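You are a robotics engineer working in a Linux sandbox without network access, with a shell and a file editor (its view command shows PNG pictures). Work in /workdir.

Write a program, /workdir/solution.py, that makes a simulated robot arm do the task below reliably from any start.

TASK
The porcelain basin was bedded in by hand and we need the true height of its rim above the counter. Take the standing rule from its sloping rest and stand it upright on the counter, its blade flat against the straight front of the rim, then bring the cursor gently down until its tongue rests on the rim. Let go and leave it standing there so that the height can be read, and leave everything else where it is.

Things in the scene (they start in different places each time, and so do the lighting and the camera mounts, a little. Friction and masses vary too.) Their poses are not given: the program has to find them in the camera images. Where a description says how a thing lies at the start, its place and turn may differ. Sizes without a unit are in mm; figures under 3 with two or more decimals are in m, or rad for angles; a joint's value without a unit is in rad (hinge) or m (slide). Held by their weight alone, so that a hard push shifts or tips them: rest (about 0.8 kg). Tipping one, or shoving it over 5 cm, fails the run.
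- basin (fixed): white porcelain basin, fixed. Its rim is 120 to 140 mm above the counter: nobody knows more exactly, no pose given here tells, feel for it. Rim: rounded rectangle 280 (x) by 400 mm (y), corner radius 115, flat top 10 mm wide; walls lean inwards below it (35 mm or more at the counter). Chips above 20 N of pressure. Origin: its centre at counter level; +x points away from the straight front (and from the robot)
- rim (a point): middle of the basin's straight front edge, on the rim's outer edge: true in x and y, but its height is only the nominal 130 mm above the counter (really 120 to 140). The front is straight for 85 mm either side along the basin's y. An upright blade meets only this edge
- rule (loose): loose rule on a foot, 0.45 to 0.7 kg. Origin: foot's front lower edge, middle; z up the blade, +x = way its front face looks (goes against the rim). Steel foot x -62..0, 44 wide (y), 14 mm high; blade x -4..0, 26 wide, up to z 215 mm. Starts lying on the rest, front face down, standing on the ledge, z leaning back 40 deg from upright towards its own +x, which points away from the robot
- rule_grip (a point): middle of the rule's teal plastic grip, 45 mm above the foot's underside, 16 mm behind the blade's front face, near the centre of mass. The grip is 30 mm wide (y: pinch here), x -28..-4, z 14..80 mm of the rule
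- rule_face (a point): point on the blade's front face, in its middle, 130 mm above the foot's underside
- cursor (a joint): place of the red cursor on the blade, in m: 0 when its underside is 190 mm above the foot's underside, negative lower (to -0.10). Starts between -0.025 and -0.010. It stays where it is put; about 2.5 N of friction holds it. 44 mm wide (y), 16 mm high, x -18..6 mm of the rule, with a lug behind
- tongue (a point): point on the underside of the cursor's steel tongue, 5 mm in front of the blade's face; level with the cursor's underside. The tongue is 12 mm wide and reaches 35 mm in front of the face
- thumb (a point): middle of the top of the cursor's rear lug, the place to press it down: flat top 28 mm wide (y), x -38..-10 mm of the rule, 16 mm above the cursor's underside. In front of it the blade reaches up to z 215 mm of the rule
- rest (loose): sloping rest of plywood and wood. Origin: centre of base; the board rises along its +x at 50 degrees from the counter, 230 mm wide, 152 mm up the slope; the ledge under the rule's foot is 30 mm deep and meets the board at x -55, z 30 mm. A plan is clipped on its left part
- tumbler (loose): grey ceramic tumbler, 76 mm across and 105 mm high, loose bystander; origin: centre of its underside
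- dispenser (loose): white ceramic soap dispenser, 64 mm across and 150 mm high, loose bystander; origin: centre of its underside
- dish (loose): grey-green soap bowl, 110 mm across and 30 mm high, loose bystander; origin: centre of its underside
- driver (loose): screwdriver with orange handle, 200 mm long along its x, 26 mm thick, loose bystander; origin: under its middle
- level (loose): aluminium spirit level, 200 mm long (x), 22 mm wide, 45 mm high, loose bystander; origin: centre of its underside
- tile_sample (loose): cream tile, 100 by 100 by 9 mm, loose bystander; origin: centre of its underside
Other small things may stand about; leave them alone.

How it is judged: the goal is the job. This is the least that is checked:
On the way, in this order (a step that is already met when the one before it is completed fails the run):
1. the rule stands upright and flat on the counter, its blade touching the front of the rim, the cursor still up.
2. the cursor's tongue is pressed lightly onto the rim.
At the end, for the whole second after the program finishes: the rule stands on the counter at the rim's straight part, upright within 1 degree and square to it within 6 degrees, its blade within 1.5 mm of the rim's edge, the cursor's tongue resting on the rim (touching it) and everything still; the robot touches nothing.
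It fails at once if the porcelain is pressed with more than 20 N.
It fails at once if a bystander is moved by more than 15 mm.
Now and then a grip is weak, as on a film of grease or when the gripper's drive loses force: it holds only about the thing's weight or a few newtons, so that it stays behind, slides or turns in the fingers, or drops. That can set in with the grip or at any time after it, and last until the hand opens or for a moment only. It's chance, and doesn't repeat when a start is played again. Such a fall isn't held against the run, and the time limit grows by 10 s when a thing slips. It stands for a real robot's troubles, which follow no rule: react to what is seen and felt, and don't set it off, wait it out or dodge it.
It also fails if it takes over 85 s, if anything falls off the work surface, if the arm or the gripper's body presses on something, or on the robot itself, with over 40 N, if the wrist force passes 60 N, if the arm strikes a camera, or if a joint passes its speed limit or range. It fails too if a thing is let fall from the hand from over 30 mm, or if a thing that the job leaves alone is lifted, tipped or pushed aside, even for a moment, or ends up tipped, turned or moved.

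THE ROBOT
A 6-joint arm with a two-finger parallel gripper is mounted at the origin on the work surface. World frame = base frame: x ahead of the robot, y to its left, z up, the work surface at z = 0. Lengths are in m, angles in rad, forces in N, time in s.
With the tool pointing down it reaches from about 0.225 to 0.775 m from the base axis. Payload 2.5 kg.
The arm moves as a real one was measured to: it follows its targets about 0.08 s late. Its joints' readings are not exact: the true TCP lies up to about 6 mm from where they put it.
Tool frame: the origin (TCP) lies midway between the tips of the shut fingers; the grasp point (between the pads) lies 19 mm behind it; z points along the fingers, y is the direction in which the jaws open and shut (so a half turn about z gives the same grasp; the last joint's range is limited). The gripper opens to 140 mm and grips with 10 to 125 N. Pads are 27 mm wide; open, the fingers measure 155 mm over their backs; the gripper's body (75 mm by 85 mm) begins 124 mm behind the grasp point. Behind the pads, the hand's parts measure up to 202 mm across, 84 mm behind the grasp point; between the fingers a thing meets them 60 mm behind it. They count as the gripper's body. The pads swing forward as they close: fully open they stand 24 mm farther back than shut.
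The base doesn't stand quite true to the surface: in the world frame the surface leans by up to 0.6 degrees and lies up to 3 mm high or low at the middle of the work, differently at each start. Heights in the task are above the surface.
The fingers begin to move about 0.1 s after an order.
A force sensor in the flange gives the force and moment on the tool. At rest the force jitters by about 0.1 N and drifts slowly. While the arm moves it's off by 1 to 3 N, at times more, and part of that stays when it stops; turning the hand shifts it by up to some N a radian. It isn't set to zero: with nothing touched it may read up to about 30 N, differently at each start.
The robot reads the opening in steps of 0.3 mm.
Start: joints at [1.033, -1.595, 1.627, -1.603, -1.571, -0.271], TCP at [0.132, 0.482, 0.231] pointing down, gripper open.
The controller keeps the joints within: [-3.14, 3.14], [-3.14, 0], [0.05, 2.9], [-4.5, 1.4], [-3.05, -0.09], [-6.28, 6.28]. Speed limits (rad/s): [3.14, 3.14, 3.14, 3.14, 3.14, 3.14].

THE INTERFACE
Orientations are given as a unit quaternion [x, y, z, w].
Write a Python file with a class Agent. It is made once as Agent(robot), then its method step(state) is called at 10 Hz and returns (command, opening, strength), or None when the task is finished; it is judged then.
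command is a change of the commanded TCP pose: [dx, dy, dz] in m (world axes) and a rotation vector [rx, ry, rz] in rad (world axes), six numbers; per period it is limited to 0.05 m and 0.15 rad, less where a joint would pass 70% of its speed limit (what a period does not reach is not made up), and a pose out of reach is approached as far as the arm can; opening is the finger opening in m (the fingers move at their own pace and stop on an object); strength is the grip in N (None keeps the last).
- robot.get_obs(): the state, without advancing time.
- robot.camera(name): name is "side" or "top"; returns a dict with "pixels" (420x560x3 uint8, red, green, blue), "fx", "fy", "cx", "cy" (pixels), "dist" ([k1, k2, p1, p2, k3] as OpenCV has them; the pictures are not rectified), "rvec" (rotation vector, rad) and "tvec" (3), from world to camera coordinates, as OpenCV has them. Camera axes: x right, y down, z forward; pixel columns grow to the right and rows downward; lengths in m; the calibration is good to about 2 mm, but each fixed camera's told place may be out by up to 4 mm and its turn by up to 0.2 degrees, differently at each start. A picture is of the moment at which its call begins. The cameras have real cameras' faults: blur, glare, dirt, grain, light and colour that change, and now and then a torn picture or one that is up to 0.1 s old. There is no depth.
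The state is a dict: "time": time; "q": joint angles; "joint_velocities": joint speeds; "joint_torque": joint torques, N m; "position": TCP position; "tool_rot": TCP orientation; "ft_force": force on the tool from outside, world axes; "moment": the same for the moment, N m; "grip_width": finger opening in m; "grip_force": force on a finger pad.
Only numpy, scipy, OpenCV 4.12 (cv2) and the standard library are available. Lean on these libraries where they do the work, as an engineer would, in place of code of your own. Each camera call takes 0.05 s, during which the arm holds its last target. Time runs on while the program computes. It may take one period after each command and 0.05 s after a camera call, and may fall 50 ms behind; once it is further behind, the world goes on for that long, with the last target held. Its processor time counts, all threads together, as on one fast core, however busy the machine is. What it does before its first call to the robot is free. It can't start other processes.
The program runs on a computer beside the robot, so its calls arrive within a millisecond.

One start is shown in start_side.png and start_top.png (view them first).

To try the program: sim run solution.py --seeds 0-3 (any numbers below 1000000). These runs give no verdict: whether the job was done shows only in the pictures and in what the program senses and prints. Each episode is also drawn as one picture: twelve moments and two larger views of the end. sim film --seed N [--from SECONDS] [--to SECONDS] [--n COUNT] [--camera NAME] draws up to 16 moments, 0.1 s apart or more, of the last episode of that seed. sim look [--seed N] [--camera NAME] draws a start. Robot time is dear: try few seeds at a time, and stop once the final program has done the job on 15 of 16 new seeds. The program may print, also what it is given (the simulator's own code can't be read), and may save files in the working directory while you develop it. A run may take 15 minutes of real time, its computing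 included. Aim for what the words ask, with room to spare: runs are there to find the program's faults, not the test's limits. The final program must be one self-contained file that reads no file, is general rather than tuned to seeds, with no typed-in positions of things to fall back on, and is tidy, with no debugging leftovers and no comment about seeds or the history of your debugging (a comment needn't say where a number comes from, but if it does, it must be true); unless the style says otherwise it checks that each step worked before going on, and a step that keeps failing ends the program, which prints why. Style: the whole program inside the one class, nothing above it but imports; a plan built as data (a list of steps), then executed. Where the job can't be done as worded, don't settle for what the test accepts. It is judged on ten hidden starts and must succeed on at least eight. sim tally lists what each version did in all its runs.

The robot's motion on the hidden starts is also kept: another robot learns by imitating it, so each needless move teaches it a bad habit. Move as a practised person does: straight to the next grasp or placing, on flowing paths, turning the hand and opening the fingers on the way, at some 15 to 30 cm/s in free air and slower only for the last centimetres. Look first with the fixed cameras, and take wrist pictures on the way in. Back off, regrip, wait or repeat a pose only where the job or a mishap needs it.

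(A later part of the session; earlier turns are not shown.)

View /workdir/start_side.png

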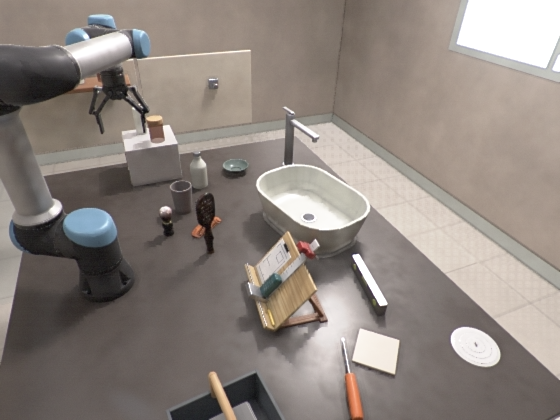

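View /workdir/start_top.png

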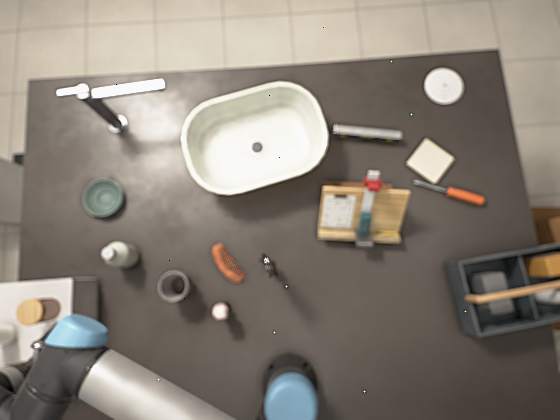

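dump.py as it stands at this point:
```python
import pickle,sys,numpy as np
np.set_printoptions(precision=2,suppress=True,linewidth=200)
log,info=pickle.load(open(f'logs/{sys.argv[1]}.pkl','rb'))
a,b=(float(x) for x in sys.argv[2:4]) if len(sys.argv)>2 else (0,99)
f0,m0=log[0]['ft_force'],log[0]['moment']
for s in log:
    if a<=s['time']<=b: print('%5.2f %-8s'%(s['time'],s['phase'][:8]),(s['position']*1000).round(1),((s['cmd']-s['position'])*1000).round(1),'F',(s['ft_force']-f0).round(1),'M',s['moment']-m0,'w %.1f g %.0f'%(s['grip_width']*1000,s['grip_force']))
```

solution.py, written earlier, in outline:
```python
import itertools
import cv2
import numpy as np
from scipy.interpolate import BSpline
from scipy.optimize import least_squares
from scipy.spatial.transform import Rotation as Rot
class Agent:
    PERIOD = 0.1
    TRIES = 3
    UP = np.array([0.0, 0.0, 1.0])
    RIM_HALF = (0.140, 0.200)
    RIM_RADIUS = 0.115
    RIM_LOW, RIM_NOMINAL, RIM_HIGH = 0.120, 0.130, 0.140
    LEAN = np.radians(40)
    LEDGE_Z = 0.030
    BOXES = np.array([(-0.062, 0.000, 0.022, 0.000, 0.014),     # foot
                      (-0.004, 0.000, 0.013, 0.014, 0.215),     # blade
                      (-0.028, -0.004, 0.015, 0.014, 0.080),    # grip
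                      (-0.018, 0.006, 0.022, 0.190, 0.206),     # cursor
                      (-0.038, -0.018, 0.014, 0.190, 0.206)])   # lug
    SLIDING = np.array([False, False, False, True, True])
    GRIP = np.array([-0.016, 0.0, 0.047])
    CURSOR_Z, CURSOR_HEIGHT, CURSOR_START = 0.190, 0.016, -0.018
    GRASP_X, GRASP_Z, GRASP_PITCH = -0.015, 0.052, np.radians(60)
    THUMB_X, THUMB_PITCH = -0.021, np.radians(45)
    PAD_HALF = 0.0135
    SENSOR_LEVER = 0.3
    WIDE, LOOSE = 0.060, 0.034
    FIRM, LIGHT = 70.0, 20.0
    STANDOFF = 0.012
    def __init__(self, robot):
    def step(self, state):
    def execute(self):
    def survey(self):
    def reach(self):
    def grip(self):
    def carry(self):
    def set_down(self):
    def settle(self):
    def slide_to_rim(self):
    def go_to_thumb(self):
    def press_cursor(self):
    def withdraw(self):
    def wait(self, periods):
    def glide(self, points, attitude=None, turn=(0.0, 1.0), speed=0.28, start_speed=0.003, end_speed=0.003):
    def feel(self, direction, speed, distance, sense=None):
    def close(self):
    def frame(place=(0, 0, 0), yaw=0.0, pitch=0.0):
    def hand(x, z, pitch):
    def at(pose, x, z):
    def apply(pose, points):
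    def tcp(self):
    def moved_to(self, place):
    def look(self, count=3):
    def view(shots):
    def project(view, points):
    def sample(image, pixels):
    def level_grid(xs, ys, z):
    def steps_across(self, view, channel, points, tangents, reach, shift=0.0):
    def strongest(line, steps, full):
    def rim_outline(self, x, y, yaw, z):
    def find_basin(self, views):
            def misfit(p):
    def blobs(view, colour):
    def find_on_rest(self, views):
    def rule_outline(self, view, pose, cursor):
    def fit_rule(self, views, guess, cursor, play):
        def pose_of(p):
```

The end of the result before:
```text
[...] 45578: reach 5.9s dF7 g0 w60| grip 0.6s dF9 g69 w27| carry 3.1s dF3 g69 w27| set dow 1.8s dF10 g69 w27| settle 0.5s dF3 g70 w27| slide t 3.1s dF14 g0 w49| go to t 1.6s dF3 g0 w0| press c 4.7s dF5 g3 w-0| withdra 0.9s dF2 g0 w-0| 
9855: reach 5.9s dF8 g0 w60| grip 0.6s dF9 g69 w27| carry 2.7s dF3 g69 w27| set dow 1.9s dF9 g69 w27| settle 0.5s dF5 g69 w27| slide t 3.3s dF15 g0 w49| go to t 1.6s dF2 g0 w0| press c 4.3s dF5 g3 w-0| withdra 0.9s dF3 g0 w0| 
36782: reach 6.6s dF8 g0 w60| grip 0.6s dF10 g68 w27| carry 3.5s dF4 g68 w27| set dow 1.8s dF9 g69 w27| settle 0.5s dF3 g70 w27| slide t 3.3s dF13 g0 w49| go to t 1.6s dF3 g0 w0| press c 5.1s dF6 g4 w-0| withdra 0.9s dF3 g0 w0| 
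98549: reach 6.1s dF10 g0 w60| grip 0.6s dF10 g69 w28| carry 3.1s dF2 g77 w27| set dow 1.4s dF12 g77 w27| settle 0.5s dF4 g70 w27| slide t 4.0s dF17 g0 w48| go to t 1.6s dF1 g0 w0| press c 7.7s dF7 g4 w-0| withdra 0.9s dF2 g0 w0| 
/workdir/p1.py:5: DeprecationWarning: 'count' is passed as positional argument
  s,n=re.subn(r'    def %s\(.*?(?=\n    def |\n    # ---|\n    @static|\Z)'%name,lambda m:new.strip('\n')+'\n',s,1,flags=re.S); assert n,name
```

```bash
cd /workdir; python3 dump.py 47684 6.8 10.6; echo; python3 dump.py 4326 12 17; echo;  python3 dump.py 98549 6.6 12; echo; python3 dump.py 87625 14.5 16.3; sim film --seed 8 --from 13 --to 16.2 --n 8; sim film --seed 7 --from 7 --to 10.5 --n 12
```

```text
 6.83 reach    [ 364.2 -324.9   75.3] [-2.9  0.3  2.4] F [ 0.4 -3.  -0.1] M [-0.16 -0.47 -0.19] w 60.0 g 0
 6.92 grip     [ 361.7 -324.7   77.5] [-0.4  0.1  0.2] F [-0.8 -3.1  0.2] M [-0.17 -0.31 -0.19] w 60.0 g 0
 7.03 grip     [ 361.4 -324.7   77.8] [-0.   0.1 -0. ] F [-0.6 -3.   0. ] M [-0.18 -0.36 -0.19] w 60.0 g 0
 7.12 grip     [ 361.3 -324.6   77.8] [-0.  0. -0.] F [-0.3 -3.2 -0.1] M [-0.18 -0.37 -0.19] w 48.1 g 0
 7.22 grip     [ 361.4 -324.8   77.9] [-0.   0.2 -0.1] F [-0.4 -2.3  0.5] M [-0.14 -0.39 -0.19] w 36.1 g 0
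 7.33 grip     [ 361.4 -325.2   78.5] [-0.   0.6 -0.7] F [-1.7 -2.3 10.3] M [-0.18  0.78  0.22] w 27.2 g 69
 7.42 grip     [ 361.4 -325.2   78.5] [-0.1  0.6 -0.7] F [-1.6 -2.7  9.9] M [-0.2   0.74  0.21] w 27.2 g 69
 7.53 carry    [ 361.3 -324.7   79. ] [0.1 0.1 2.1] F [-0.1 -3.2 -4.4] M [-0.36 -0.67 -0.14] w 27.2 g 67
 7.62 carry    [ 361.2 -324.4   82.9] [ 0.2 -0.2  5.4] F [ 0.6 -2.2 -3.8] M [-0.34 -0.49 -0.13] w 28.6 g 32
 7.72 carry    [ 361.2 -324.4   91.6] [ 0.2 -0.2  9.4] F [-0.1 -2.7 -4.4] M [-0.31 -0.47 -0.14] w 28.6 g 26
 7.83 carry    [ 361.3 -324.3  105.4] [ 0.2 -0.1 13.3] F [-0.1 -2.7 -3.9] M [-0.19 -0.44 -0.18] w 28.4 g 15
 7.92 carry    [ 361.5 -324.1  124.3] [ 0.2  0.6 16.9] F [-0.8 -2.3 -1.8] M [-0.19 -0.38 -0.18] w 1.4 g 0
 8.03 carry    [ 362.2 -322.8  147.9] [ 0.6  2.  20.2] F [ 0.1 -4.1  0.3] M [-0.21 -0.4  -0.19] w 0.0 g 0
 8.12 carry    [ 363.7 -319.2  174.6] [ 1.5  4.8 20.5] F [-0.4 -2.3 -0.6] M [-0.23 -0.34 -0.2 ] w 0.0 g 0
 8.22 carry    [ 366.9 -310.9  200.7] [ 3.3  9.7 18.3] F [ 1.2 -2.5 -0.2] M [-0.26 -0.23 -0.21] w 0.0 g 0
 8.32 carry    [ 372.6 -295.9  222.7] [ 5.3 15.3 13.2] F [-0.  -3.4 -1.2] M [-0.25 -0.14 -0.24] w 0.0 g 0
 8.43 carry    [ 380.6 -274.7  238. ] [ 6.6 18.4  7.9] F [-1.1 -2.   0.2] M [-0.19 -0.02 -0.26] w 0.0 g 0
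 8.53 carry    [ 389.8 -250.2  247.1] [ 7.1 19.3  4.4] F [-0.9 -2.1  0.7] M [-0.14  0.1  -0.29] w 0.0 g 0
 8.62 carry    [ 399.6 -224.6  252.3] [ 7.3 19.6  2.4] F [-0.3 -2.1  1.8] M [-0.12  0.27 -0.31] w 0.0 g 0
 8.72 carry    [ 409.6 -198.8  255.1] [ 7.4 19.6  1.2] F [-0.1 -3.2  0.4] M [-0.1   0.39 -0.32] w 0.0 g 0
 8.82 carry    [ 419.8 -172.9  256.4] [ 7.5 19.6  0.5] F [-0.4 -1.9  0.3] M [-0.1   0.54 -0.34] w 0.0 g 0
 8.93 carry    [ 430.1 -147.   256.9] [ 7.6 19.6  0.1] F [-2.1 -3.5 -0.3] M [-0.11  0.68 -0.36] w 0.0 g 0
 9.03 carry    [ 440.6 -121.3  256.9] [ 7.7 19.7 -0.3] F [-0.8 -2.4 -0.2] M [-0.11  0.78 -0.38] w 0.0 g 0
 9.12 carry    [451.2 -95.6 256.1] [ 7.8 19.7 -1. ] F [-0.3 -3.9 -1.6] M [-0.13  0.86 -0.41] w 0.0 g 0
 9.22 carry    [462.  -70.1 254.2] [ 8.  19.6 -2.1] F [-0.8 -2.  -0.6] M [-0.12  0.92 -0.41] w 0.0 g 0
 9.32 carry    [472.9 -44.8 250.7] [ 8.2 19.4 -3.8] F [ 0.2 -3.1  0.1] M [-0.13  0.96 -0.41] w 0.0 g 0
 9.43 carry    [483.9 -20.1 244.4] [ 8.1 18.5 -6.8] F [-1.9 -2.7  0.4] M [-0.09  0.92 -0.4 ] w 0.0 g 0
 9.53 carry    [494.8   2.7 233.5] [  7.4  16.  -11.8] F [-1.6 -2.5  2.1] M [-0.06  0.88 -0.39] w 0.0 g 0
 9.62 carry    [504.3  20.9 216.3] [  5.5  10.2 -16.2] F [-2.  -0.8  1.7] M [-0.02  0.88 -0.36] w 0.0 g 0
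 9.72 carry    [511.2  32.2 194.7] [  3.7   4.9 -16.6] F [-1.1 -2.2  0.8] M [-0.02  0.92 -0.36] w 0.0 g 0
 9.82 carry    [515.8  37.6 173.3] [  2.7   2.2 -15. ] F [-1.4 -2.8  0.7] M [-0.06  0.94 -0.38] w 0.0 g 0
 9.93 carry    [519.2  40.1 154.1] [  2.1   1.  -12.9] F [-0.4 -3.4  0.4] M [-0.08  0.95 -0.4 ] w 0.0 g 0
10.03 carry    [521.8  41.2 137.8] [  1.7   0.5 -10.8] F [-1.3 -1.   0.2] M [-0.09  0.96 -0.39] w 0.0 g 0
10.12 carry    [523.9  41.8 124.3] [ 1.4  0.3 -8.5] F [-0.5 -1.3  0.3] M [-0.09  0.96 -0.39] w 0.0 g 0
10.22 carry    [525.5  42.2 113.8] [ 1.1  0.2 -6.3] F [-1.1 -0.6 -0.4] M [-0.09  0.97 -0.38] w 0.0 g 0
10.32 carry    [526.7  42.4 106.2] [ 0.8  0.1 -4.2] F [-1.4 -2.8  0.3] M [-0.1   0.95 -0.41] w 0.0 g 0
10.43 carry    [527.3  42.6 102.2] [ 0.2 -0.  -0.2] F [-1.2 -1.8  0.4] M [-0.09  0.98 -0.38] w 0.0 g 0

12.02 set down [571.9 165.2  60.3] [0.7 0.1 0.1] F [-1.6  4.6 -8.3] M [ 0.15  1.93 -0.03] w 27.2 g 69
12.12 set down [572.  165.2  59.1] [0.6 0.  0.1] F [-2.3  5.4 -8.1] M [ 0.15  1.94 -0.04] w 27.2 g 69
12.22 set down [572.  165.2  57.9] [0.7 0.  0.1] F [-1.8  5.6 -8.2] M [ 0.16  1.94 -0.05] w 27.2 g 69
12.32 set down [572.  165.2  56.7] [0.7 0.  0.1] F [-1.7  5.5 -7.8] M [ 0.15  1.93 -0.04] w 27.2 g 69
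12.42 set down [571.9 165.2  55.5] [0.7 0.1 0.1] F [-1.6  4.3 -7.9] M [ 0.15  1.94 -0.04] w 27.2 g 69
12.52 set down [571.9 165.2  54.3] [0.7 0.  0.1] F [-1.9  4.5 -7.9] M [ 0.14  1.94 -0.03] w 27.2 g 69
12.62 set down [572.  165.2  53.1] [0.7 0.  0.1] F [-1.6  5.2 -8.3] M [ 0.16  1.94 -0.04] w 27.2 g 69
12.72 set down [572.  165.2  51.9] [0.7 0.1 0.1] F [-1.2  5.2 -8.2] M [ 0.14  1.93 -0.04] w 27.2 g 69
12.82 set down [572.5 165.3  51.5] [ 0.1 -0.  -0.7] F [-3.3  4.8  1.9] M [ 0.32  0.98 -0.06] w 27.2 g 70
12.92 set down [573.  165.3  51.5] [-0.4 -0.  -0.7] F [-4.2  5.3  4.3] M [ 0.39  0.66 -0.05] w 27.2 g 70
13.02 set down [572.9 165.3  51.5] [-0.4 -0.1  0. ] F [-0.   5.4 -1.1] M [ 0.43  0.45 -0.04] w 27.2 g 69
13.12 settle   [572.6 165.3  51.6] [-0.1 -0.  -0. ] F [-0.9  5.7 -2.8] M [ 0.35  0.8  -0.06] w 27.2 g 69
13.22 settle   [572.6 165.2  51.5] [-0.  0.  0.] F [-1.9  5.7 -2.9] M [ 0.22  0.91 -0.05] w 33.9 g 0
13.32 settle   [572.6 165.3  51.5] [-0.  0.  0.] F [-1.6  5.6 -3.1] M [ 0.22  0.91 -0.04] w 33.9 g 0
13.42 settle   [572.5 165.3  51.5] [-0.  0.  0.] F [-1.5  5.4 -2.9] M [ 0.23  0.91 -0.05] w 33.9 g 0
13.52 settle   [572.8 165.3  51.9] [-0.3 -0.  -0.3] F [-1.2  5.7 -0.6] M [0.26 0.51 0.02] w 27.2 g 70
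13.62 slide to [572.4 165.2  52. ] [0.2 0.  1.7] F [-1.2  5.4 -7. ] M [ 0.14  1.63 -0.05] w 27.2 g 69
13.72 slide to [572.3 165.2  53.1] [0.3 0.1 0.6] F [-1.9  6.2 -5.1] M [0.22 1.18 0.01] w 28.9 g 31
13.82 slide to [572.4 165.3  53.6] [ 0.1 -0.   0.2] F [-2.   6.2 -3.9] M [ 0.2   1.09 -0.  ] w 29.5 g 16
13.92 slide to [572.7 165.3  53.6] [0.7 0.  0.2] F [-2.9  6.4 -2.8] M [ 0.17  1.27 -0.03] w 29.5 g 16
14.02 slide to [573.4 165.3  53.6] [0.7 0.1 0.1] F [-2.8  6.  -2.8] M [ 0.11  1.26 -0.06] w 29.5 g 16
14.12 slide to [574.2 165.4  53.6] [0.7 0.1 0.2] F [-3.1  6.  -2.9] M [ 0.11  1.26 -0.06] w 29.5 g 16
14.22 slide to [575.  165.4  53.6] [0.7 0.1 0.2] F [-2.5  5.5 -2.9] M [ 0.1   1.26 -0.06] w 29.5 g 16
14.32 slide to [575.8 165.5  53.6] [0.7 0.1 0.2] F [-2.5  5.3 -2.6] M [ 0.11  1.26 -0.05] w 29.5 g 16
14.42 slide to [576.6 165.6  53.5] [0.8 0.1 0.2] F [-2.5  4.8 -3.4] M [ 0.09  1.25 -0.06] w 29.5 g 16
14.52 slide to [577.4 165.6  53.6] [0.7 0.1 0.2] F [-2.4  5.4 -2.9] M [ 0.11  1.26 -0.06] w 29.5 g 16
14.62 slide to [578.2 165.7  53.6] [0.7 0.1 0.2] F [-2.3  5.5 -3.3] M [ 0.1   1.27 -0.06] w 29.5 g 16
14.72 slide to [579.  165.8  53.6] [0.7 0.1 0.2] F [-2.6  4.8 -3.1] M [ 0.09  1.26 -0.04] w 29.5 g 16
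14.82 slide to [579.8 165.8  53.6] [0.7 0.1 0.2] F [-2.9  4.8 -3.4] M [ 0.1   1.27 -0.05] w 29.5 g 16
14.92 slide to [580.6 165.9  53.6] [0.7 0.1 0.2] F [-2.9  4.9 -3.3] M [ 0.1   1.27 -0.05] w 29.5 g 16
15.02 slide to [581.4 165.9  53.6] [0.7 0.1 0.2] F [-3.4  4.9 -3. ] M [ 0.1   1.28 -0.04] w 29.5 g 16
15.12 slide to [582.2 166.   53.6] [0.7 0.1 0.2] F [-3.1  4.8 -2.8] M [ 0.11  1.27 -0.04] w 29.5 g 16
15.22 slide to [583.  166.1  53.6] [0.7 0.1 0.2] F [-3.3  5.4 -2.6] M [ 0.11  1.28 -0.05] w 29.5 g 16
15.32 slide to [583.8 166.1  53.5] [0.8 0.1 0.2] F [-3.4  5.2 -2.5] M [ 0.11  1.29 -0.04] w 29.5 g 16
15.42 slide to [584.6 166.2  53.5] [0.7 0.1 0.2] F [-2.7  5.2 -3.1] M [ 0.1   1.27 -0.05] w 29.5 g 16
15.52 slide to [585.4 166.2  53.6] [0.7 0.1 0.2] F [-3.2  5.5 -2.6] M [ 0.11  1.28 -0.05] w 29.5 g 16
15.62 slide to [586.1 166.3  53.5] [0.8 0.1 0.2] F [-3.1  5.4 -2.8] M [ 0.11  1.28 -0.05] w 29.5 g 16

 6.62 grip     [ 392.5 -307.2   80.8] [-0.4  0.1  0.2] F [-4.2  1.2 -0.1] M [ 0.09  0.33 -0.05] w 60.0 g 0
 6.72 grip     [ 392.2 -307.2   81.1] [-0.1  0.  -0.1] F [-3.3  1.6 -0.1] M [ 0.08  0.25 -0.03] w 60.0 g 0
 6.82 grip     [ 392.1 -307.2   81.1] [-0. -0. -0.] F [-3.1  1.4 -0. ] M [ 0.07  0.25 -0.03] w 48.1 g 0
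 6.92 grip     [ 392.1 -307.2   81.1] [-0.  0. -0.] F [-3.1  1.1  0.3] M [ 0.04  0.25 -0.03] w 36.1 g 0
 7.02 grip     [ 392.3 -307.7   81.8] [-0.2  0.6 -0.7] F [-3.3  0.8 10.2] M [-0.12  1.    0.17] w 27.5 g 69
 7.12 grip     [ 392.3 -307.7   81.7] [-0.2  0.6 -0.7] F [-3.3  0.9  9.3] M [-0.12  0.96  0.16] w 27.5 g 69
 7.22 carry    [ 392.1 -307.2   82.2] [-0.   0.   2.2] F [-3.2  1.5 -6.3] M [ 0.12 -0.17 -0.05] w 27.5 g 68
 7.32 carry    [ 391.8 -306.7   86. ] [ 0.3 -0.4  5.7] F [-3.3  1.  -6.2] M [ 0.07 -0.09 -0.04] w 27.5 g 68
 7.42 carry    [ 391.8 -306.7   94.6] [ 0.3 -0.4  9.8] F [-3.3  1.9 -6.6] M [ 0.12 -0.09 -0.08] w 27.5 g 68
 7.52 carry    [ 391.9 -306.6  108.5] [ 0.3 -0.2 13.6] F [-4.9 -0.5 -6.1] M [ 0.04 -0.08 -0.04] w 27.5 g 68
 7.62 carry    [ 392.1 -306.3  127.5] [ 0.3  0.4 17.4] F [-3.6  0.4 -6. ] M [ 0.02 -0.09 -0.04] w 27.5 g 68
 7.72 carry    [ 392.6 -304.7  151.1] [ 0.6  2.2 20.7] F [-1.   0.3 -7. ] M [ 0.01 -0.11 -0.05] w 27.5 g 68
 7.82 carry    [ 393.8 -300.3  177.8] [ 1.2  5.7 20.7] F [-3.5 -0.3 -7.5] M [-0.11 -0.05 -0.  ] w 27.5 g 68
 7.92 carry    [ 396.2 -290.4  203.4] [ 2.4 11.3 17.9] F [-1.5 -0.9 -6.2] M [-0.2   0.09  0.01] w 27.5 g 68
 8.02 carry    [ 400.2 -273.2  224.2] [ 3.7 16.7 12.4] F [-3.5 -1.6 -4.9] M [-0.22  0.27 -0.02] w 27.5 g 68
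 8.12 carry    [ 405.6 -250.   238.1] [ 4.3 19.3  7.5] F [-3.1  0.6 -6.3] M [-0.08  0.43 -0.04] w 27.5 g 68
 8.22 carry    [ 411.5 -224.1  246.4] [ 4.7 20.   4.6] F [-2.2  0.3 -4.5] M [-0.02  0.6  -0.06] w 27.5 g 68
 8.32 carry    [ 417.8 -197.3  251.3] [ 4.9 20.3  2.8] F [-4.2  1.4 -5.3] M [-0.05  0.84 -0.05] w 27.5 g 68
 8.42 carry    [ 424.2 -170.2  254.1] [ 5.  20.3  1.8] F [-3.9  0.4 -5.5] M [-0.05  1.06 -0.06] w 27.5 g 68
 8.52 carry    [ 430.8 -143.1  255.6] [ 5.2 20.4  1.1] F [-3.   1.1 -6.9] M [-0.08  1.28 -0.07] w 27.5 g 68
 8.62 carry    [ 437.6 -116.1  256.3] [ 5.2 20.4  0.7] F [-2.7  2.1 -5.2] M [-0.14  1.47 -0.08] w 27.5 g 68
 8.72 carry    [444.5 -89.  256.4] [ 5.3 20.5  0.5] F [-1.1  0.2 -7.5] M [-0.21  1.62 -0.06] w 27.5 g 68
 8.82 carry    [451.5 -62.1 256. ] [ 5.5 20.5  0.1] F [-0.6  1.3 -6.5] M [-0.19  1.78 -0.07] w 27.5 g 68
 8.92 carry    [458.6 -35.2 254.8] [ 5.7 20.5 -0.3] F [-2.3  0.3 -7.9] M [-0.37  1.98 -0.04] w 26.7 g 77
 9.02 carry    [466.   -8.4 252.8] [ 5.8 20.5 -1.4] F [-0.2  2.3 -6.3] M [-0.28  2.   -0.08] w 26.7 g 77
 9.12 carry    [473.4  18.2 249.1] [ 6.  20.3 -3. ] F [-2.   2.9 -6. ] M [-0.28  2.02 -0.08] w 26.7 g 77
 9.22 carry    [481.2  44.3 243. ] [ 6.  19.5 -5.9] F [-3.   2.1 -7. ] M [-0.2   1.96 -0.07] w 26.7 g 77
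 9.32 carry    [489.1  68.6 232.4] [  5.7  17.1 -10.6] F [-2.3  0.8 -5.6] M [-0.21  1.88 -0.05] w 26.7 g 77
 9.42 carry    [496.3  88.5 215.6] [  4.7  11.2 -15.1] F [-1.3  3.8 -6.2] M [-0.04  1.85  0.03] w 26.7 g 77
 9.52 carry    [501.8 101.1 194.2] [  3.6   5.6 -15.7] F [-2.   2.3 -7.7] M [-0.07  1.99  0.01] w 26.7 g 77
 9.62 carry    [505.9 107.2 172.8] [  3.    2.5 -14.2] F [-1.6  2.6 -7.3] M [-0.14  2.03 -0.02] w 26.7 g 77
 9.72 carry    [509.  110.  153.5] [  2.5   1.1 -12.1] F [-2.6  2.  -7.8] M [-0.21  2.05 -0.05] w 26.7 g 77
 9.82 carry    [511.5 111.3 137. ] [ 2.3  0.5 -9.9] F [-1.6  0.1 -7.4] M [-0.26  2.07 -0.07] w 26.7 g 77
 9.92 carry    [513.6 112.  123.5] [ 2.   0.3 -7.7] F [-0.9  1.2 -6.5] M [-0.26  2.05 -0.06] w 26.7 g 77
10.02 carry    [515.2 112.3 112.9] [ 1.7  0.2 -5.4] F [-1.7  1.8 -6.2] M [-0.23  2.04 -0.06] w 26.7 g 77
10.12 carry    [516.4 112.5 105.3] [ 1.4  0.1 -3.3] F [-2.1  1.3 -7.2] M [-0.24  2.05 -0.07] w 26.7 g 77
10.22 carry    [516.9 112.7 101.3] [0.9 0.  0.7] F [-2.   1.2 -8.8] M [-0.23  2.12 -0.07] w 26.7 g 77
10.62 set down [517.7 112.7 100.6] [ 1.4  0.2 -0.4] F [-2.2  0.9 -6.6] M [-0.25  2.02 -0.07] w 26.7 g 77
10.72 set down [519.7 113.1  98. ] [ 2.8  0.4 -3. ] F [-1.3  1.8 -5.6] M [-0.24  1.97 -0.05] w 26.7 g 77
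10.82 set down [523.5 113.7  92.2] [ 4.   0.7 -5.5] F [-2.7  1.4 -4.9] M [-0.27  2.   -0.09] w 26.7 g 77
10.92 set down [528.  114.5  83.8] [ 3.6  0.6 -5.8] F [-2.3  2.1 -5.6] M [-0.23  2.01 -0.07] w 26.7 g 77
11.02 set down [531.5 115.2  75.6] [ 2.5  0.3 -4.4] F [-1.8  1.  -7.8] M [-0.23  2.02 -0.07] w 26.7 g 77
11.12 set down [533.5 115.6  69.2] [ 1.6  0.2 -2.8] F [-2.4  1.  -7.6] M [-0.22  2.02 -0.06] w 26.7 g 77
11.22 set down [534.5 115.8  65.1] [ 1.   0.1 -1.1] F [-1.7  1.9 -6.4] M [-0.23  2.02 -0.06] w 26.7 g 77
11.32 set down [534.8 115.8  62.9] [ 0.7  0.  -0.1] F [-1.1  1.7 -7. ] M [-0.22  1.99 -0.05] w 26.7 g 77
11.42 set down [534.9 115.8  61.7] [ 0.6 -0.  -0.1] F [-1.7  1.8 -6.9] M [-0.21  2.01 -0.06] w 26.7 g 77
11.52 set down [534.9 115.8  60.5] [ 0.6  0.  -0.1] F [-1.8  1.7 -6.8] M [-0.23  2.02 -0.07] w 26.7 g 77
11.62 set down [534.9 115.8  59.3] [ 0.6  0.  -0.1] F [-2.1  1.7 -7.1] M [-0.21  2.01 -0.06] w 26.7 g 77
11.72 set down [535.5 115.8  58.8] [ 0.   0.  -0.8] F [-3.6  1.5  2.1] M [-0.05  0.94 -0.02] w 26.7 g 78
11.82 set down [536.  115.8  58.7] [-0.4 -0.  -0.7] F [-3.6  1.4  5.3] M [-0.    0.51  0.01] w 26.7 g 78
11.92 set down [535.9 115.8  58.8] [-0.4 -0.   0.1] F [-0.5  1.8 -0.8] M [-0.1   0.51 -0.05] w 26.7 g 77

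14.52 slide to [529.1  37.3  52. ] [1.  0.  0.6] F [-2.1 -2.4 -6.4] M [-0.75  1.76  0.24] w 27.2 g 69
14.62 slide to [529.8  37.5  52. ] [1.1 0.1 0.6] F [-1.9 -2.5 -6. ] M [-0.75  1.77  0.24] w 27.2 g 69
14.72 slide to [530.6  37.7  52. ] [1.1 0.  0.7] F [-2.4 -2.3 -5.3] M [-0.75  1.78  0.24] w 27.2 g 69
14.82 slide to [531.4  37.9  52. ] [1.1 0.  0.7] F [-2.7 -2.  -5.2] M [-0.75  1.77  0.23] w 27.2 g 69
14.92 slide to [532.2  38.1  52. ] [1.1 0.1 0.7] F [-2.2 -1.6 -5.5] M [-0.75  1.77  0.23] w 27.2 g 69
15.02 slide to [533.   38.3  52. ] [1.1 0.1 0.6] F [-2.2 -1.6 -5.2] M [-0.75  1.77  0.24] w 27.2 g 69
15.12 slide to [533.7  38.5  52. ] [1.1 0.  0.7] F [-2.7 -1.4 -5.5] M [-0.75  1.77  0.23] w 27.2 g 69
15.22 slide to [534.5  38.7  52. ] [1.1 0.  0.6] F [-2.2 -2.  -5. ] M [-0.75  1.78  0.23] w 27.2 g 69
15.32 slide to [535.3  38.8  52. ] [1.1 0.  0.6] F [-2.4 -2.1 -6.1] M [-0.76  1.77  0.24] w 27.2 g 69
15.42 slide to [536.1  39.   52. ] [1.1 0.  0.6] F [-2.7 -1.7 -5.9] M [-0.75  1.77  0.23] w 27.2 g 69
15.52 slide to [536.8  39.2  52. ] [1.1 0.1 0.6] F [-3.5 -2.3 -5.7] M [-0.79  1.97  0.25] w 27.2 g 69
15.62 slide to [537.4  39.4  51.7] [1.3 0.1 0.9] F [-8.3 -3.2 -4.6] M [-0.94  2.87  0.29] w 27.2 g 69
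15.72 slide to [537.7  39.4  51.6] [1.  0.  1.1] F [-11.4  -4.   -3.7] M [-1.07  3.44  0.29] w 27.2 g 70
15.82 slide to [537.6  39.4  51.4] [0.6 0.  0.5] F [-10.   -3.9  -3.5] M [-1.1   3.27  0.24] w 27.2 g 70
15.92 slide to [537.6  39.3  51.1] [0.3 0.1 0.1] F [-12.3  -3.5   3.2] M [-0.79  2.92  0.32] w 27.2 g 70
16.02 slide to [537.6  39.3  51. ] [-0.2  0.1 -0.5] F [-15.2  -3.1  10.5] M [-0.43  2.6   0.44] w 27.2 g 71
16.12 slide to [537.5  39.3  50.9] [-0.2  0.1 -0.5] F [-16.   -2.9  12.8] M [-0.28  2.4   0.49] w 27.2 g 71
16.22 slide to [537.5  39.3  50.9] [-0.2  0.1 -0.5] F [-15.7  -3.1  12.3] M [-0.28  2.37  0.47] w 27.2 g 71
picture: /workdir/pics/part_0_8.png
picture: /workdir/pics/part_1_7.png
```

View /workdir/pics/part_0_8.png

View /workdir/pics/part_1_7.png

```bash
cd /workdir; python3 - <<'E'
import pickle,sys,numpy as np,cv2
from solution import Agent,Rot
A=Agent(None);cols=[]
for k,idx,pt in ((47684,0,None),(47684,-1,None),(98549,1,1),(98549,2,1)):
    log,info=pickle.load(open(f'logs/{k}.pkl','rb'));ph,sh,st=info['shots'][idx];r=[]
    for n in('top','side'):
        v=A.view(sh[n]);x,y=(A.project(v,np.r_[st['position'][:2],.13] if pt else np.array([.37,-.32,.08]))-65).astype(int)
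        im=np.mean([s['pixels'] for s in sh[n]],0).astype(np.uint8)
        r.append(cv2.resize(im[y:y+130,x:x+130,::-1],(455,455),interpolation=cv2.INTER_CUBIC))
    cols.append(np.vstack(r))
cv2.imwrite('pics/z.png',np.hstack(cols))
E
```

View /workdir/pics/z.png

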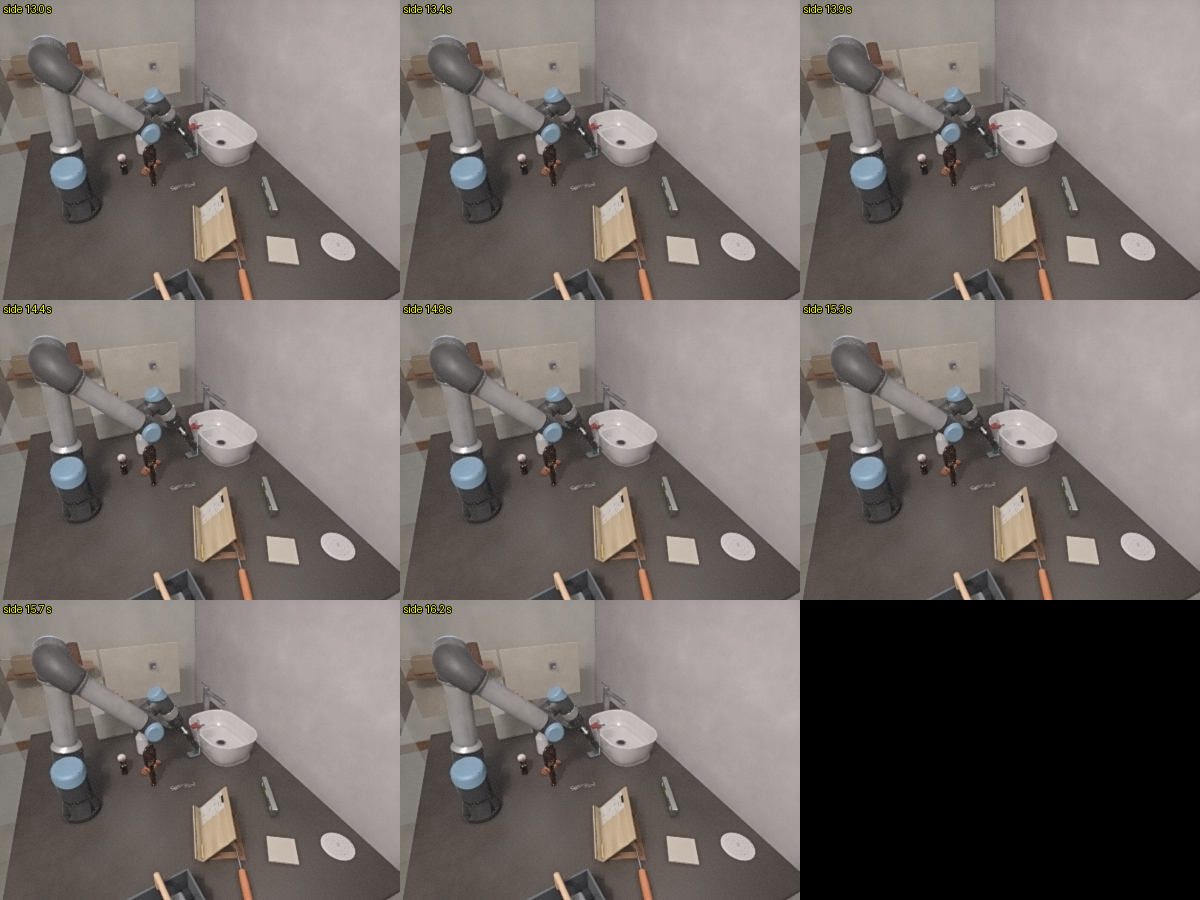

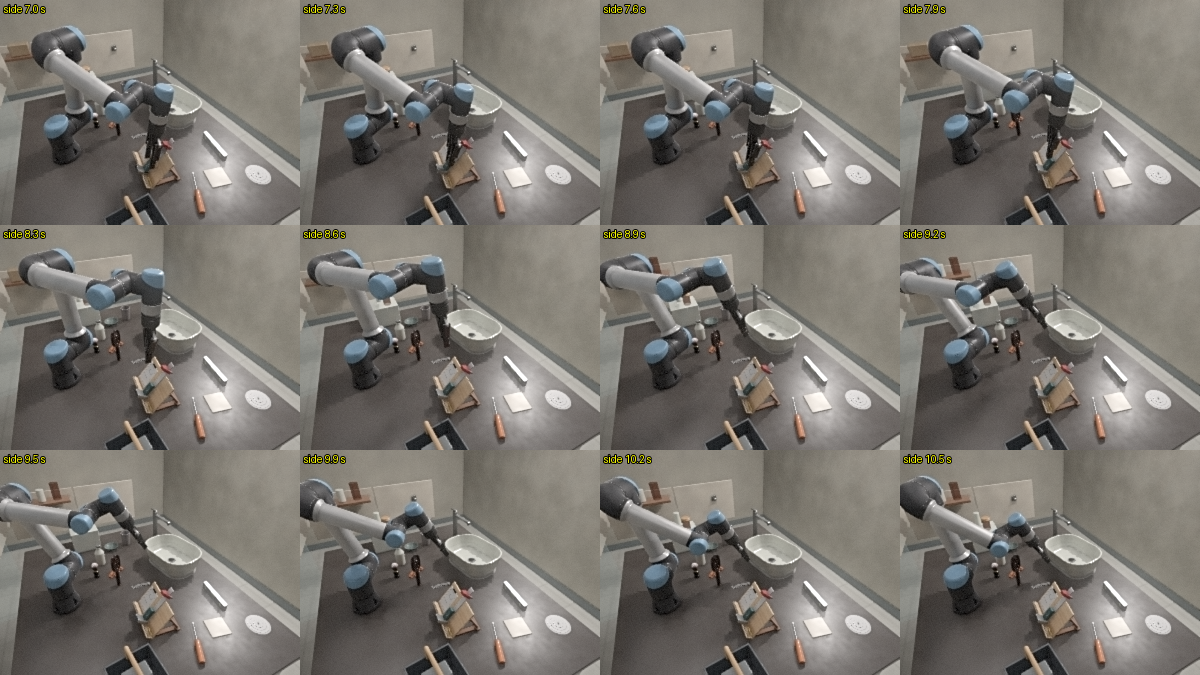

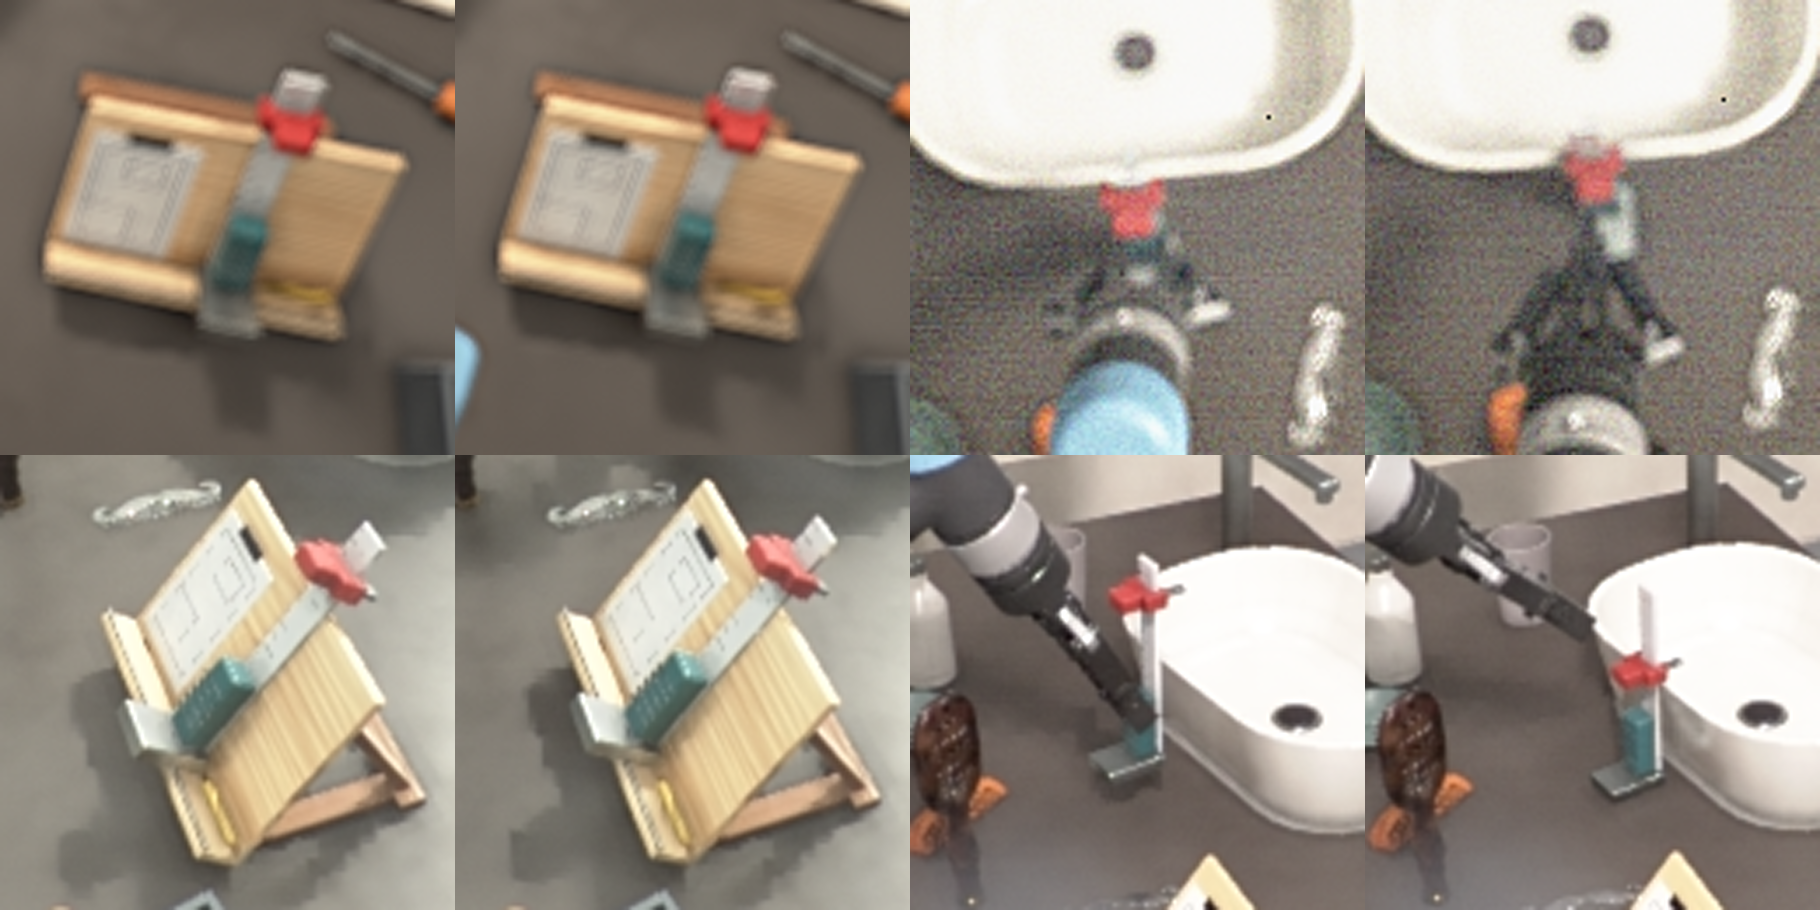

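```bash
cd /workdir; cat > fk.py <<'E'
import pickle,sys,glob,numpy as np,cv2
from solution import Agent
A=Agent(None)
def fk(q):
    T=np.diag([-1.,-1,1,1]);o=[]
    for th,d,a,al in zip(q,(.1625,0,0,.1333,.0997,.0996),(0,-.425,-.3922,0,0,0),(np.pi/2,0,0,np.pi/2,-np.pi/2,0)):
        c,s,ca,sa=np.cos(th),np.sin(th),np.cos(al),np.sin(al)
        T=T@np.array([[c,-s*ca,s*sa,a*c],[s,c*ca,-c*sa,a*s],[0,sa,ca,d],[0,0,0,1]]);o.append(T)
    return o
for f in sorted(glob.glob('logs/*.pkl')):
    log,info=pickle.load(open(f,'rb'))
    if 'hold' not in info['shots'][0][2]: continue
    # brush top: highest dark-brown point on the vertical through its foot, from the side view
    v=A.view(info['shots'][0][1]['side']);zs=np.arange(0.1,0.28,0.002)
    g=A.sample(v['grey'],A.project(v,np.c_[zs*0+.319,zs*0+.031,zs])[None])[0]
    top=zs[np.argmax(np.diff(np.log(g+10))*(zs[1:]>.18))]
    best=(9,)
    for s in log:
        T=fk(s['q']);p=[t[:3,3] for t in T];z=[t[:3,2] for t in T]
        segs=[(p[1],p[2],.045),(p[2]-.055*z[2],p[3],.042),(p[3]-.055*z[3],p[4],.042),(p[4]-.055*z[4],p[5]+.1*z[5],.045)]
        for i,(a,b,r) in enumerate(segs):
            P=np.linspace(a,b,30);d=np.linalg.norm(P-[.319,.031,.217],axis=1).min()-r
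            best=min(best,(round(d*1e3),i,s['phase']))
    r=''
    for ph,sh,st in info['shots'][1:3]:
      if ph in('carry','withdraw'):
        A.state=st
        if ph=='carry': G=A.tcp()@np.linalg.inv(st['hold']);c=st['cursor']
        else: G=st['rule'];c=log[-12]['position'][2]-G[2,3]-0.0255-0.19
        for n in (1,3):
            vs=[A.view(sh[k][:n]) for k in('top','side')]
            off=A.level_grid(np.arange(-.04,.04,.001),[0],0)+np.arange(-.045,.02,.001)[None,:,None]*A.UP
            pts=A.apply(G,off+(-.014,0,.198+c));sc=0
            ev=[A.sample(A.blobs(v,'red'),A.project(v,pts)) for v in vs]
            sc=sum(np.log(e+.01) for e in ev);i=np.unravel_index(sc.argmax(),sc.shape)
            r+=' | %s %s %s'%(ph[:4],(off[i][[0,2]]*1e3).round(),np.round([float(e[i]) for e in ev],2))
    print(f[5:-4],top.round(3),best,'q3 %.2f'%max(s['q'][2] for s in log),r)
print(p[5]+.244*z[5],s['position'])
E
python3 fk.py; python3 dump.py 37161 16 17.6
```

```text
2356 0.222 (9,) q3 2.40  | carr [-11.  -2.] [0.46 0.43] | carr [-10.   0.] [0.45 0.45] | with [-12.  -2.] [0.45 0.4 ] | with [-11.  -2.] [0.45 0.41]
24163 0.208 (9,) q3 2.42  | carr [-7. -3.] [0.4  0.26] | carr [-7. -3.] [0.4  0.28] | with [-8. -7.] [0.41 0.27] | with [-8. -7.] [0.41 0.28]
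32696 0.212 (9,) q3 2.43  | carr [-10.  -1.] [0.  0.4] | carr [-10.   0.] [0.  0.4] | with [-14.   1.] [0.   0.38] | with [-14.   1.] [0.   0.39]
36782 0.272 (9,) q3 2.33  | carr [-10.  -2.] [0.37 0.13] | carr [-11.  -2.] [0.36 0.13] | with [-12.  -2.] [0.41 0.07] | with [-12.  -2.] [0.41 0.07]
37161 0.214 (9,) q3 2.38  | carr [-7. -2.] [0.42 0.25] | carr [-7. -3.] [0.42 0.25] | with [-7. -5.] [0.43 0.31] | with [-7. -5.] [0.43 0.31]
4326 0.206 (9,) q3 2.26  | carr [-9. -6.] [0.5  0.46] | carr [-9. -6.] [0.5  0.46]
45578 0.258 (9,) q3 2.40  | carr [-7. -6.] [0.21 0.31] | carr [-7. -6.] [0.2  0.31] | with [-9. -7.] [0.21 0.32] | with [-9. -7.] [0.19 0.32]
47684 0.212 (9,) q3 2.42  | carr [-38. -16.] [0.   0.01] | carr [-40.  -5.] [0.   0.01]
58464 0.224 (9,) q3 2.38  | carr [-10.   4.] [0.45 0.33] | carr [-10.   4.] [0.46 0.33] | with [-13.   5.] [0.47 0.31] | with [-13.   5.] [0.47 0.31]
6738 0.26 (9,) q3 2.55  | carr [  4. -17.] [0.48 0.2 ] | carr [  5. -17.] [0.49 0.21] | with [  3. -13.] [0.47 0.21] | with [  3. -13.] [0.49 0.21]
73057 0.218 (9,) q3 2.52  | carr [-8. -2.] [0.48 0.45] | carr [-10.  -1.] [0.46 0.47] | with [-11.  -4.] [0.49 0.45] | with [-12.  -1.] [0.49 0.45]
80471 0.202 (9,) q3 2.50  | carr [ -4. -16.] [0.33 0.24] | carr [ -4. -16.] [0.34 0.24] | with [-12. -11.] [0.35 0.28] | with [-12. -11.] [0.35 0.28]
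86675 0.252 (9,) q3 2.43  | carr [-9.  1.] [0.32 0.35] | carr [-9. -2.] [0.36 0.35] | with [-11.   3.] [0.33 0.31] | with [-11.   3.] [0.37 0.31]
87625 0.272 (9,) q3 2.50  | carr [-10.   5.] [0.33 0.17] | carr [-7.  4.] [0.37 0.16] | with [-8.  0.] [0.38 0.35] | with [-9.  0.] [0.39 0.36]
98549 0.232 (9,) q3 2.48  | carr [-8. -7.] [0.34 0.49] | carr [-9. -6.] [0.34 0.48] | with [-11.  -4.] [0.34 0.49] | with [-11.  -4.] [0.34 0.49]
9855 0.262 (9,) q3 2.45  | carr [-6.  0.] [0.29 0.32] | carr [-8.  1.] [0.32 0.32] | with [-10.  -4.] [0.33 0.34] | with [-10.  -4.] [0.32 0.34]
[0.50790763 0.01612098 0.20972551] [0.50857693 0.01667587 0.21025859]
16.00 slide to [584.4 152.8  55.2] [ 0.3  0.  -0.2] F [-2.  -1.6  2.7] M [-0.35  1.25 -1.11] w 29.2 g 23
16.10 slide to [584.9 152.8  55.2] [ 0.3  0.  -0.2] F [-1.9 -1.3  2.9] M [-0.34  1.26 -1.11] w 29.2 g 23
16.20 slide to [585.4 152.8  55.2] [ 0.3 -0.  -0.2] F [-1.6 -1.5  2.1] M [-0.37  1.23 -1.13] w 29.2 g 23
16.30 slide to [585.9 152.8  55.2] [ 0.3 -0.  -0.2] F [-1.3 -1.5  2.5] M [-0.36  1.22 -1.13] w 29.2 g 23
16.40 slide to [586.4 152.8  55.2] [ 0.3  0.  -0.2] F [-1.3 -1.9  2.1] M [-0.39  1.2  -1.14] w 29.2 g 23
16.50 slide to [586.9 152.9  55.2] [ 0.3  0.  -0.2] F [-0.7 -1.9  2.5] M [-0.4   1.18 -1.15] w 29.2 g 23
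16.60 slide to [587.4 152.9  55.2] [ 0.3 -0.  -0.2] F [-0.6 -1.2  2.4] M [-0.34  1.17 -1.15] w 29.2 g 23
16.70 slide to [587.9 152.9  55.2] [ 0.3 -0.  -0.2] F [-1.3 -1.1  2.7] M [-0.32  1.2  -1.13] w 29.2 g 23
16.80 slide to [588.4 152.9  55.2] [ 0.3  0.  -0.2] F [-1.9 -1.7  3.3] M [-0.35  1.21 -1.13] w 29.2 g 23
16.90 slide to [588.9 153.   55.2] [ 0.3 -0.  -0.2] F [-2.1 -1.6  3.5] M [-0.33  1.25 -1.11] w 29.2 g 23
17.00 slide to [589.2 153.   55.2] [ 0.5 -0.  -0.2] F [-13.5  -2.5  11.5] M [-0.57  3.2  -1.23] w 29.2 g 24
17.10 slide to [589.4 153.   55.2] [ 0.3 -0.  -0.2] F [-19.4  -3.8  14.7] M [-0.77  4.21 -1.31] w 29.2 g 24
17.20 slide to [589.4 153.   55.2] [ 0.3 -0.  -0.2] F [-19.   -3.7  14.2] M [-0.78  4.16 -1.32] w 29.2 g 24
17.30 slide to [589.3 153.   55.2] [ 0.4 -0.  -0.1] F [-18.8  -3.6  14.1] M [-0.77  4.15 -1.33] w 29.2 g 24
17.40 slide to [589.3 153.   55.2] [ 0.3 -0.  -0.2] F [-19.   -3.7  14.2] M [-0.77  4.15 -1.32] w 29.2 g 24
17.50 slide to [589.3 153.   55.2] [ 0.3 -0.  -0.2] F [-18.8  -3.6  14.1] M [-0.77  4.14 -1.33] w 29.2 g 24
17.60 slide to [589.7 153.   55.1] [ 0.  -0.  -0.1] F [-0.4 -1.6  0.4] M [-0.4   1.14 -1.11] w 49.2 g 0
```

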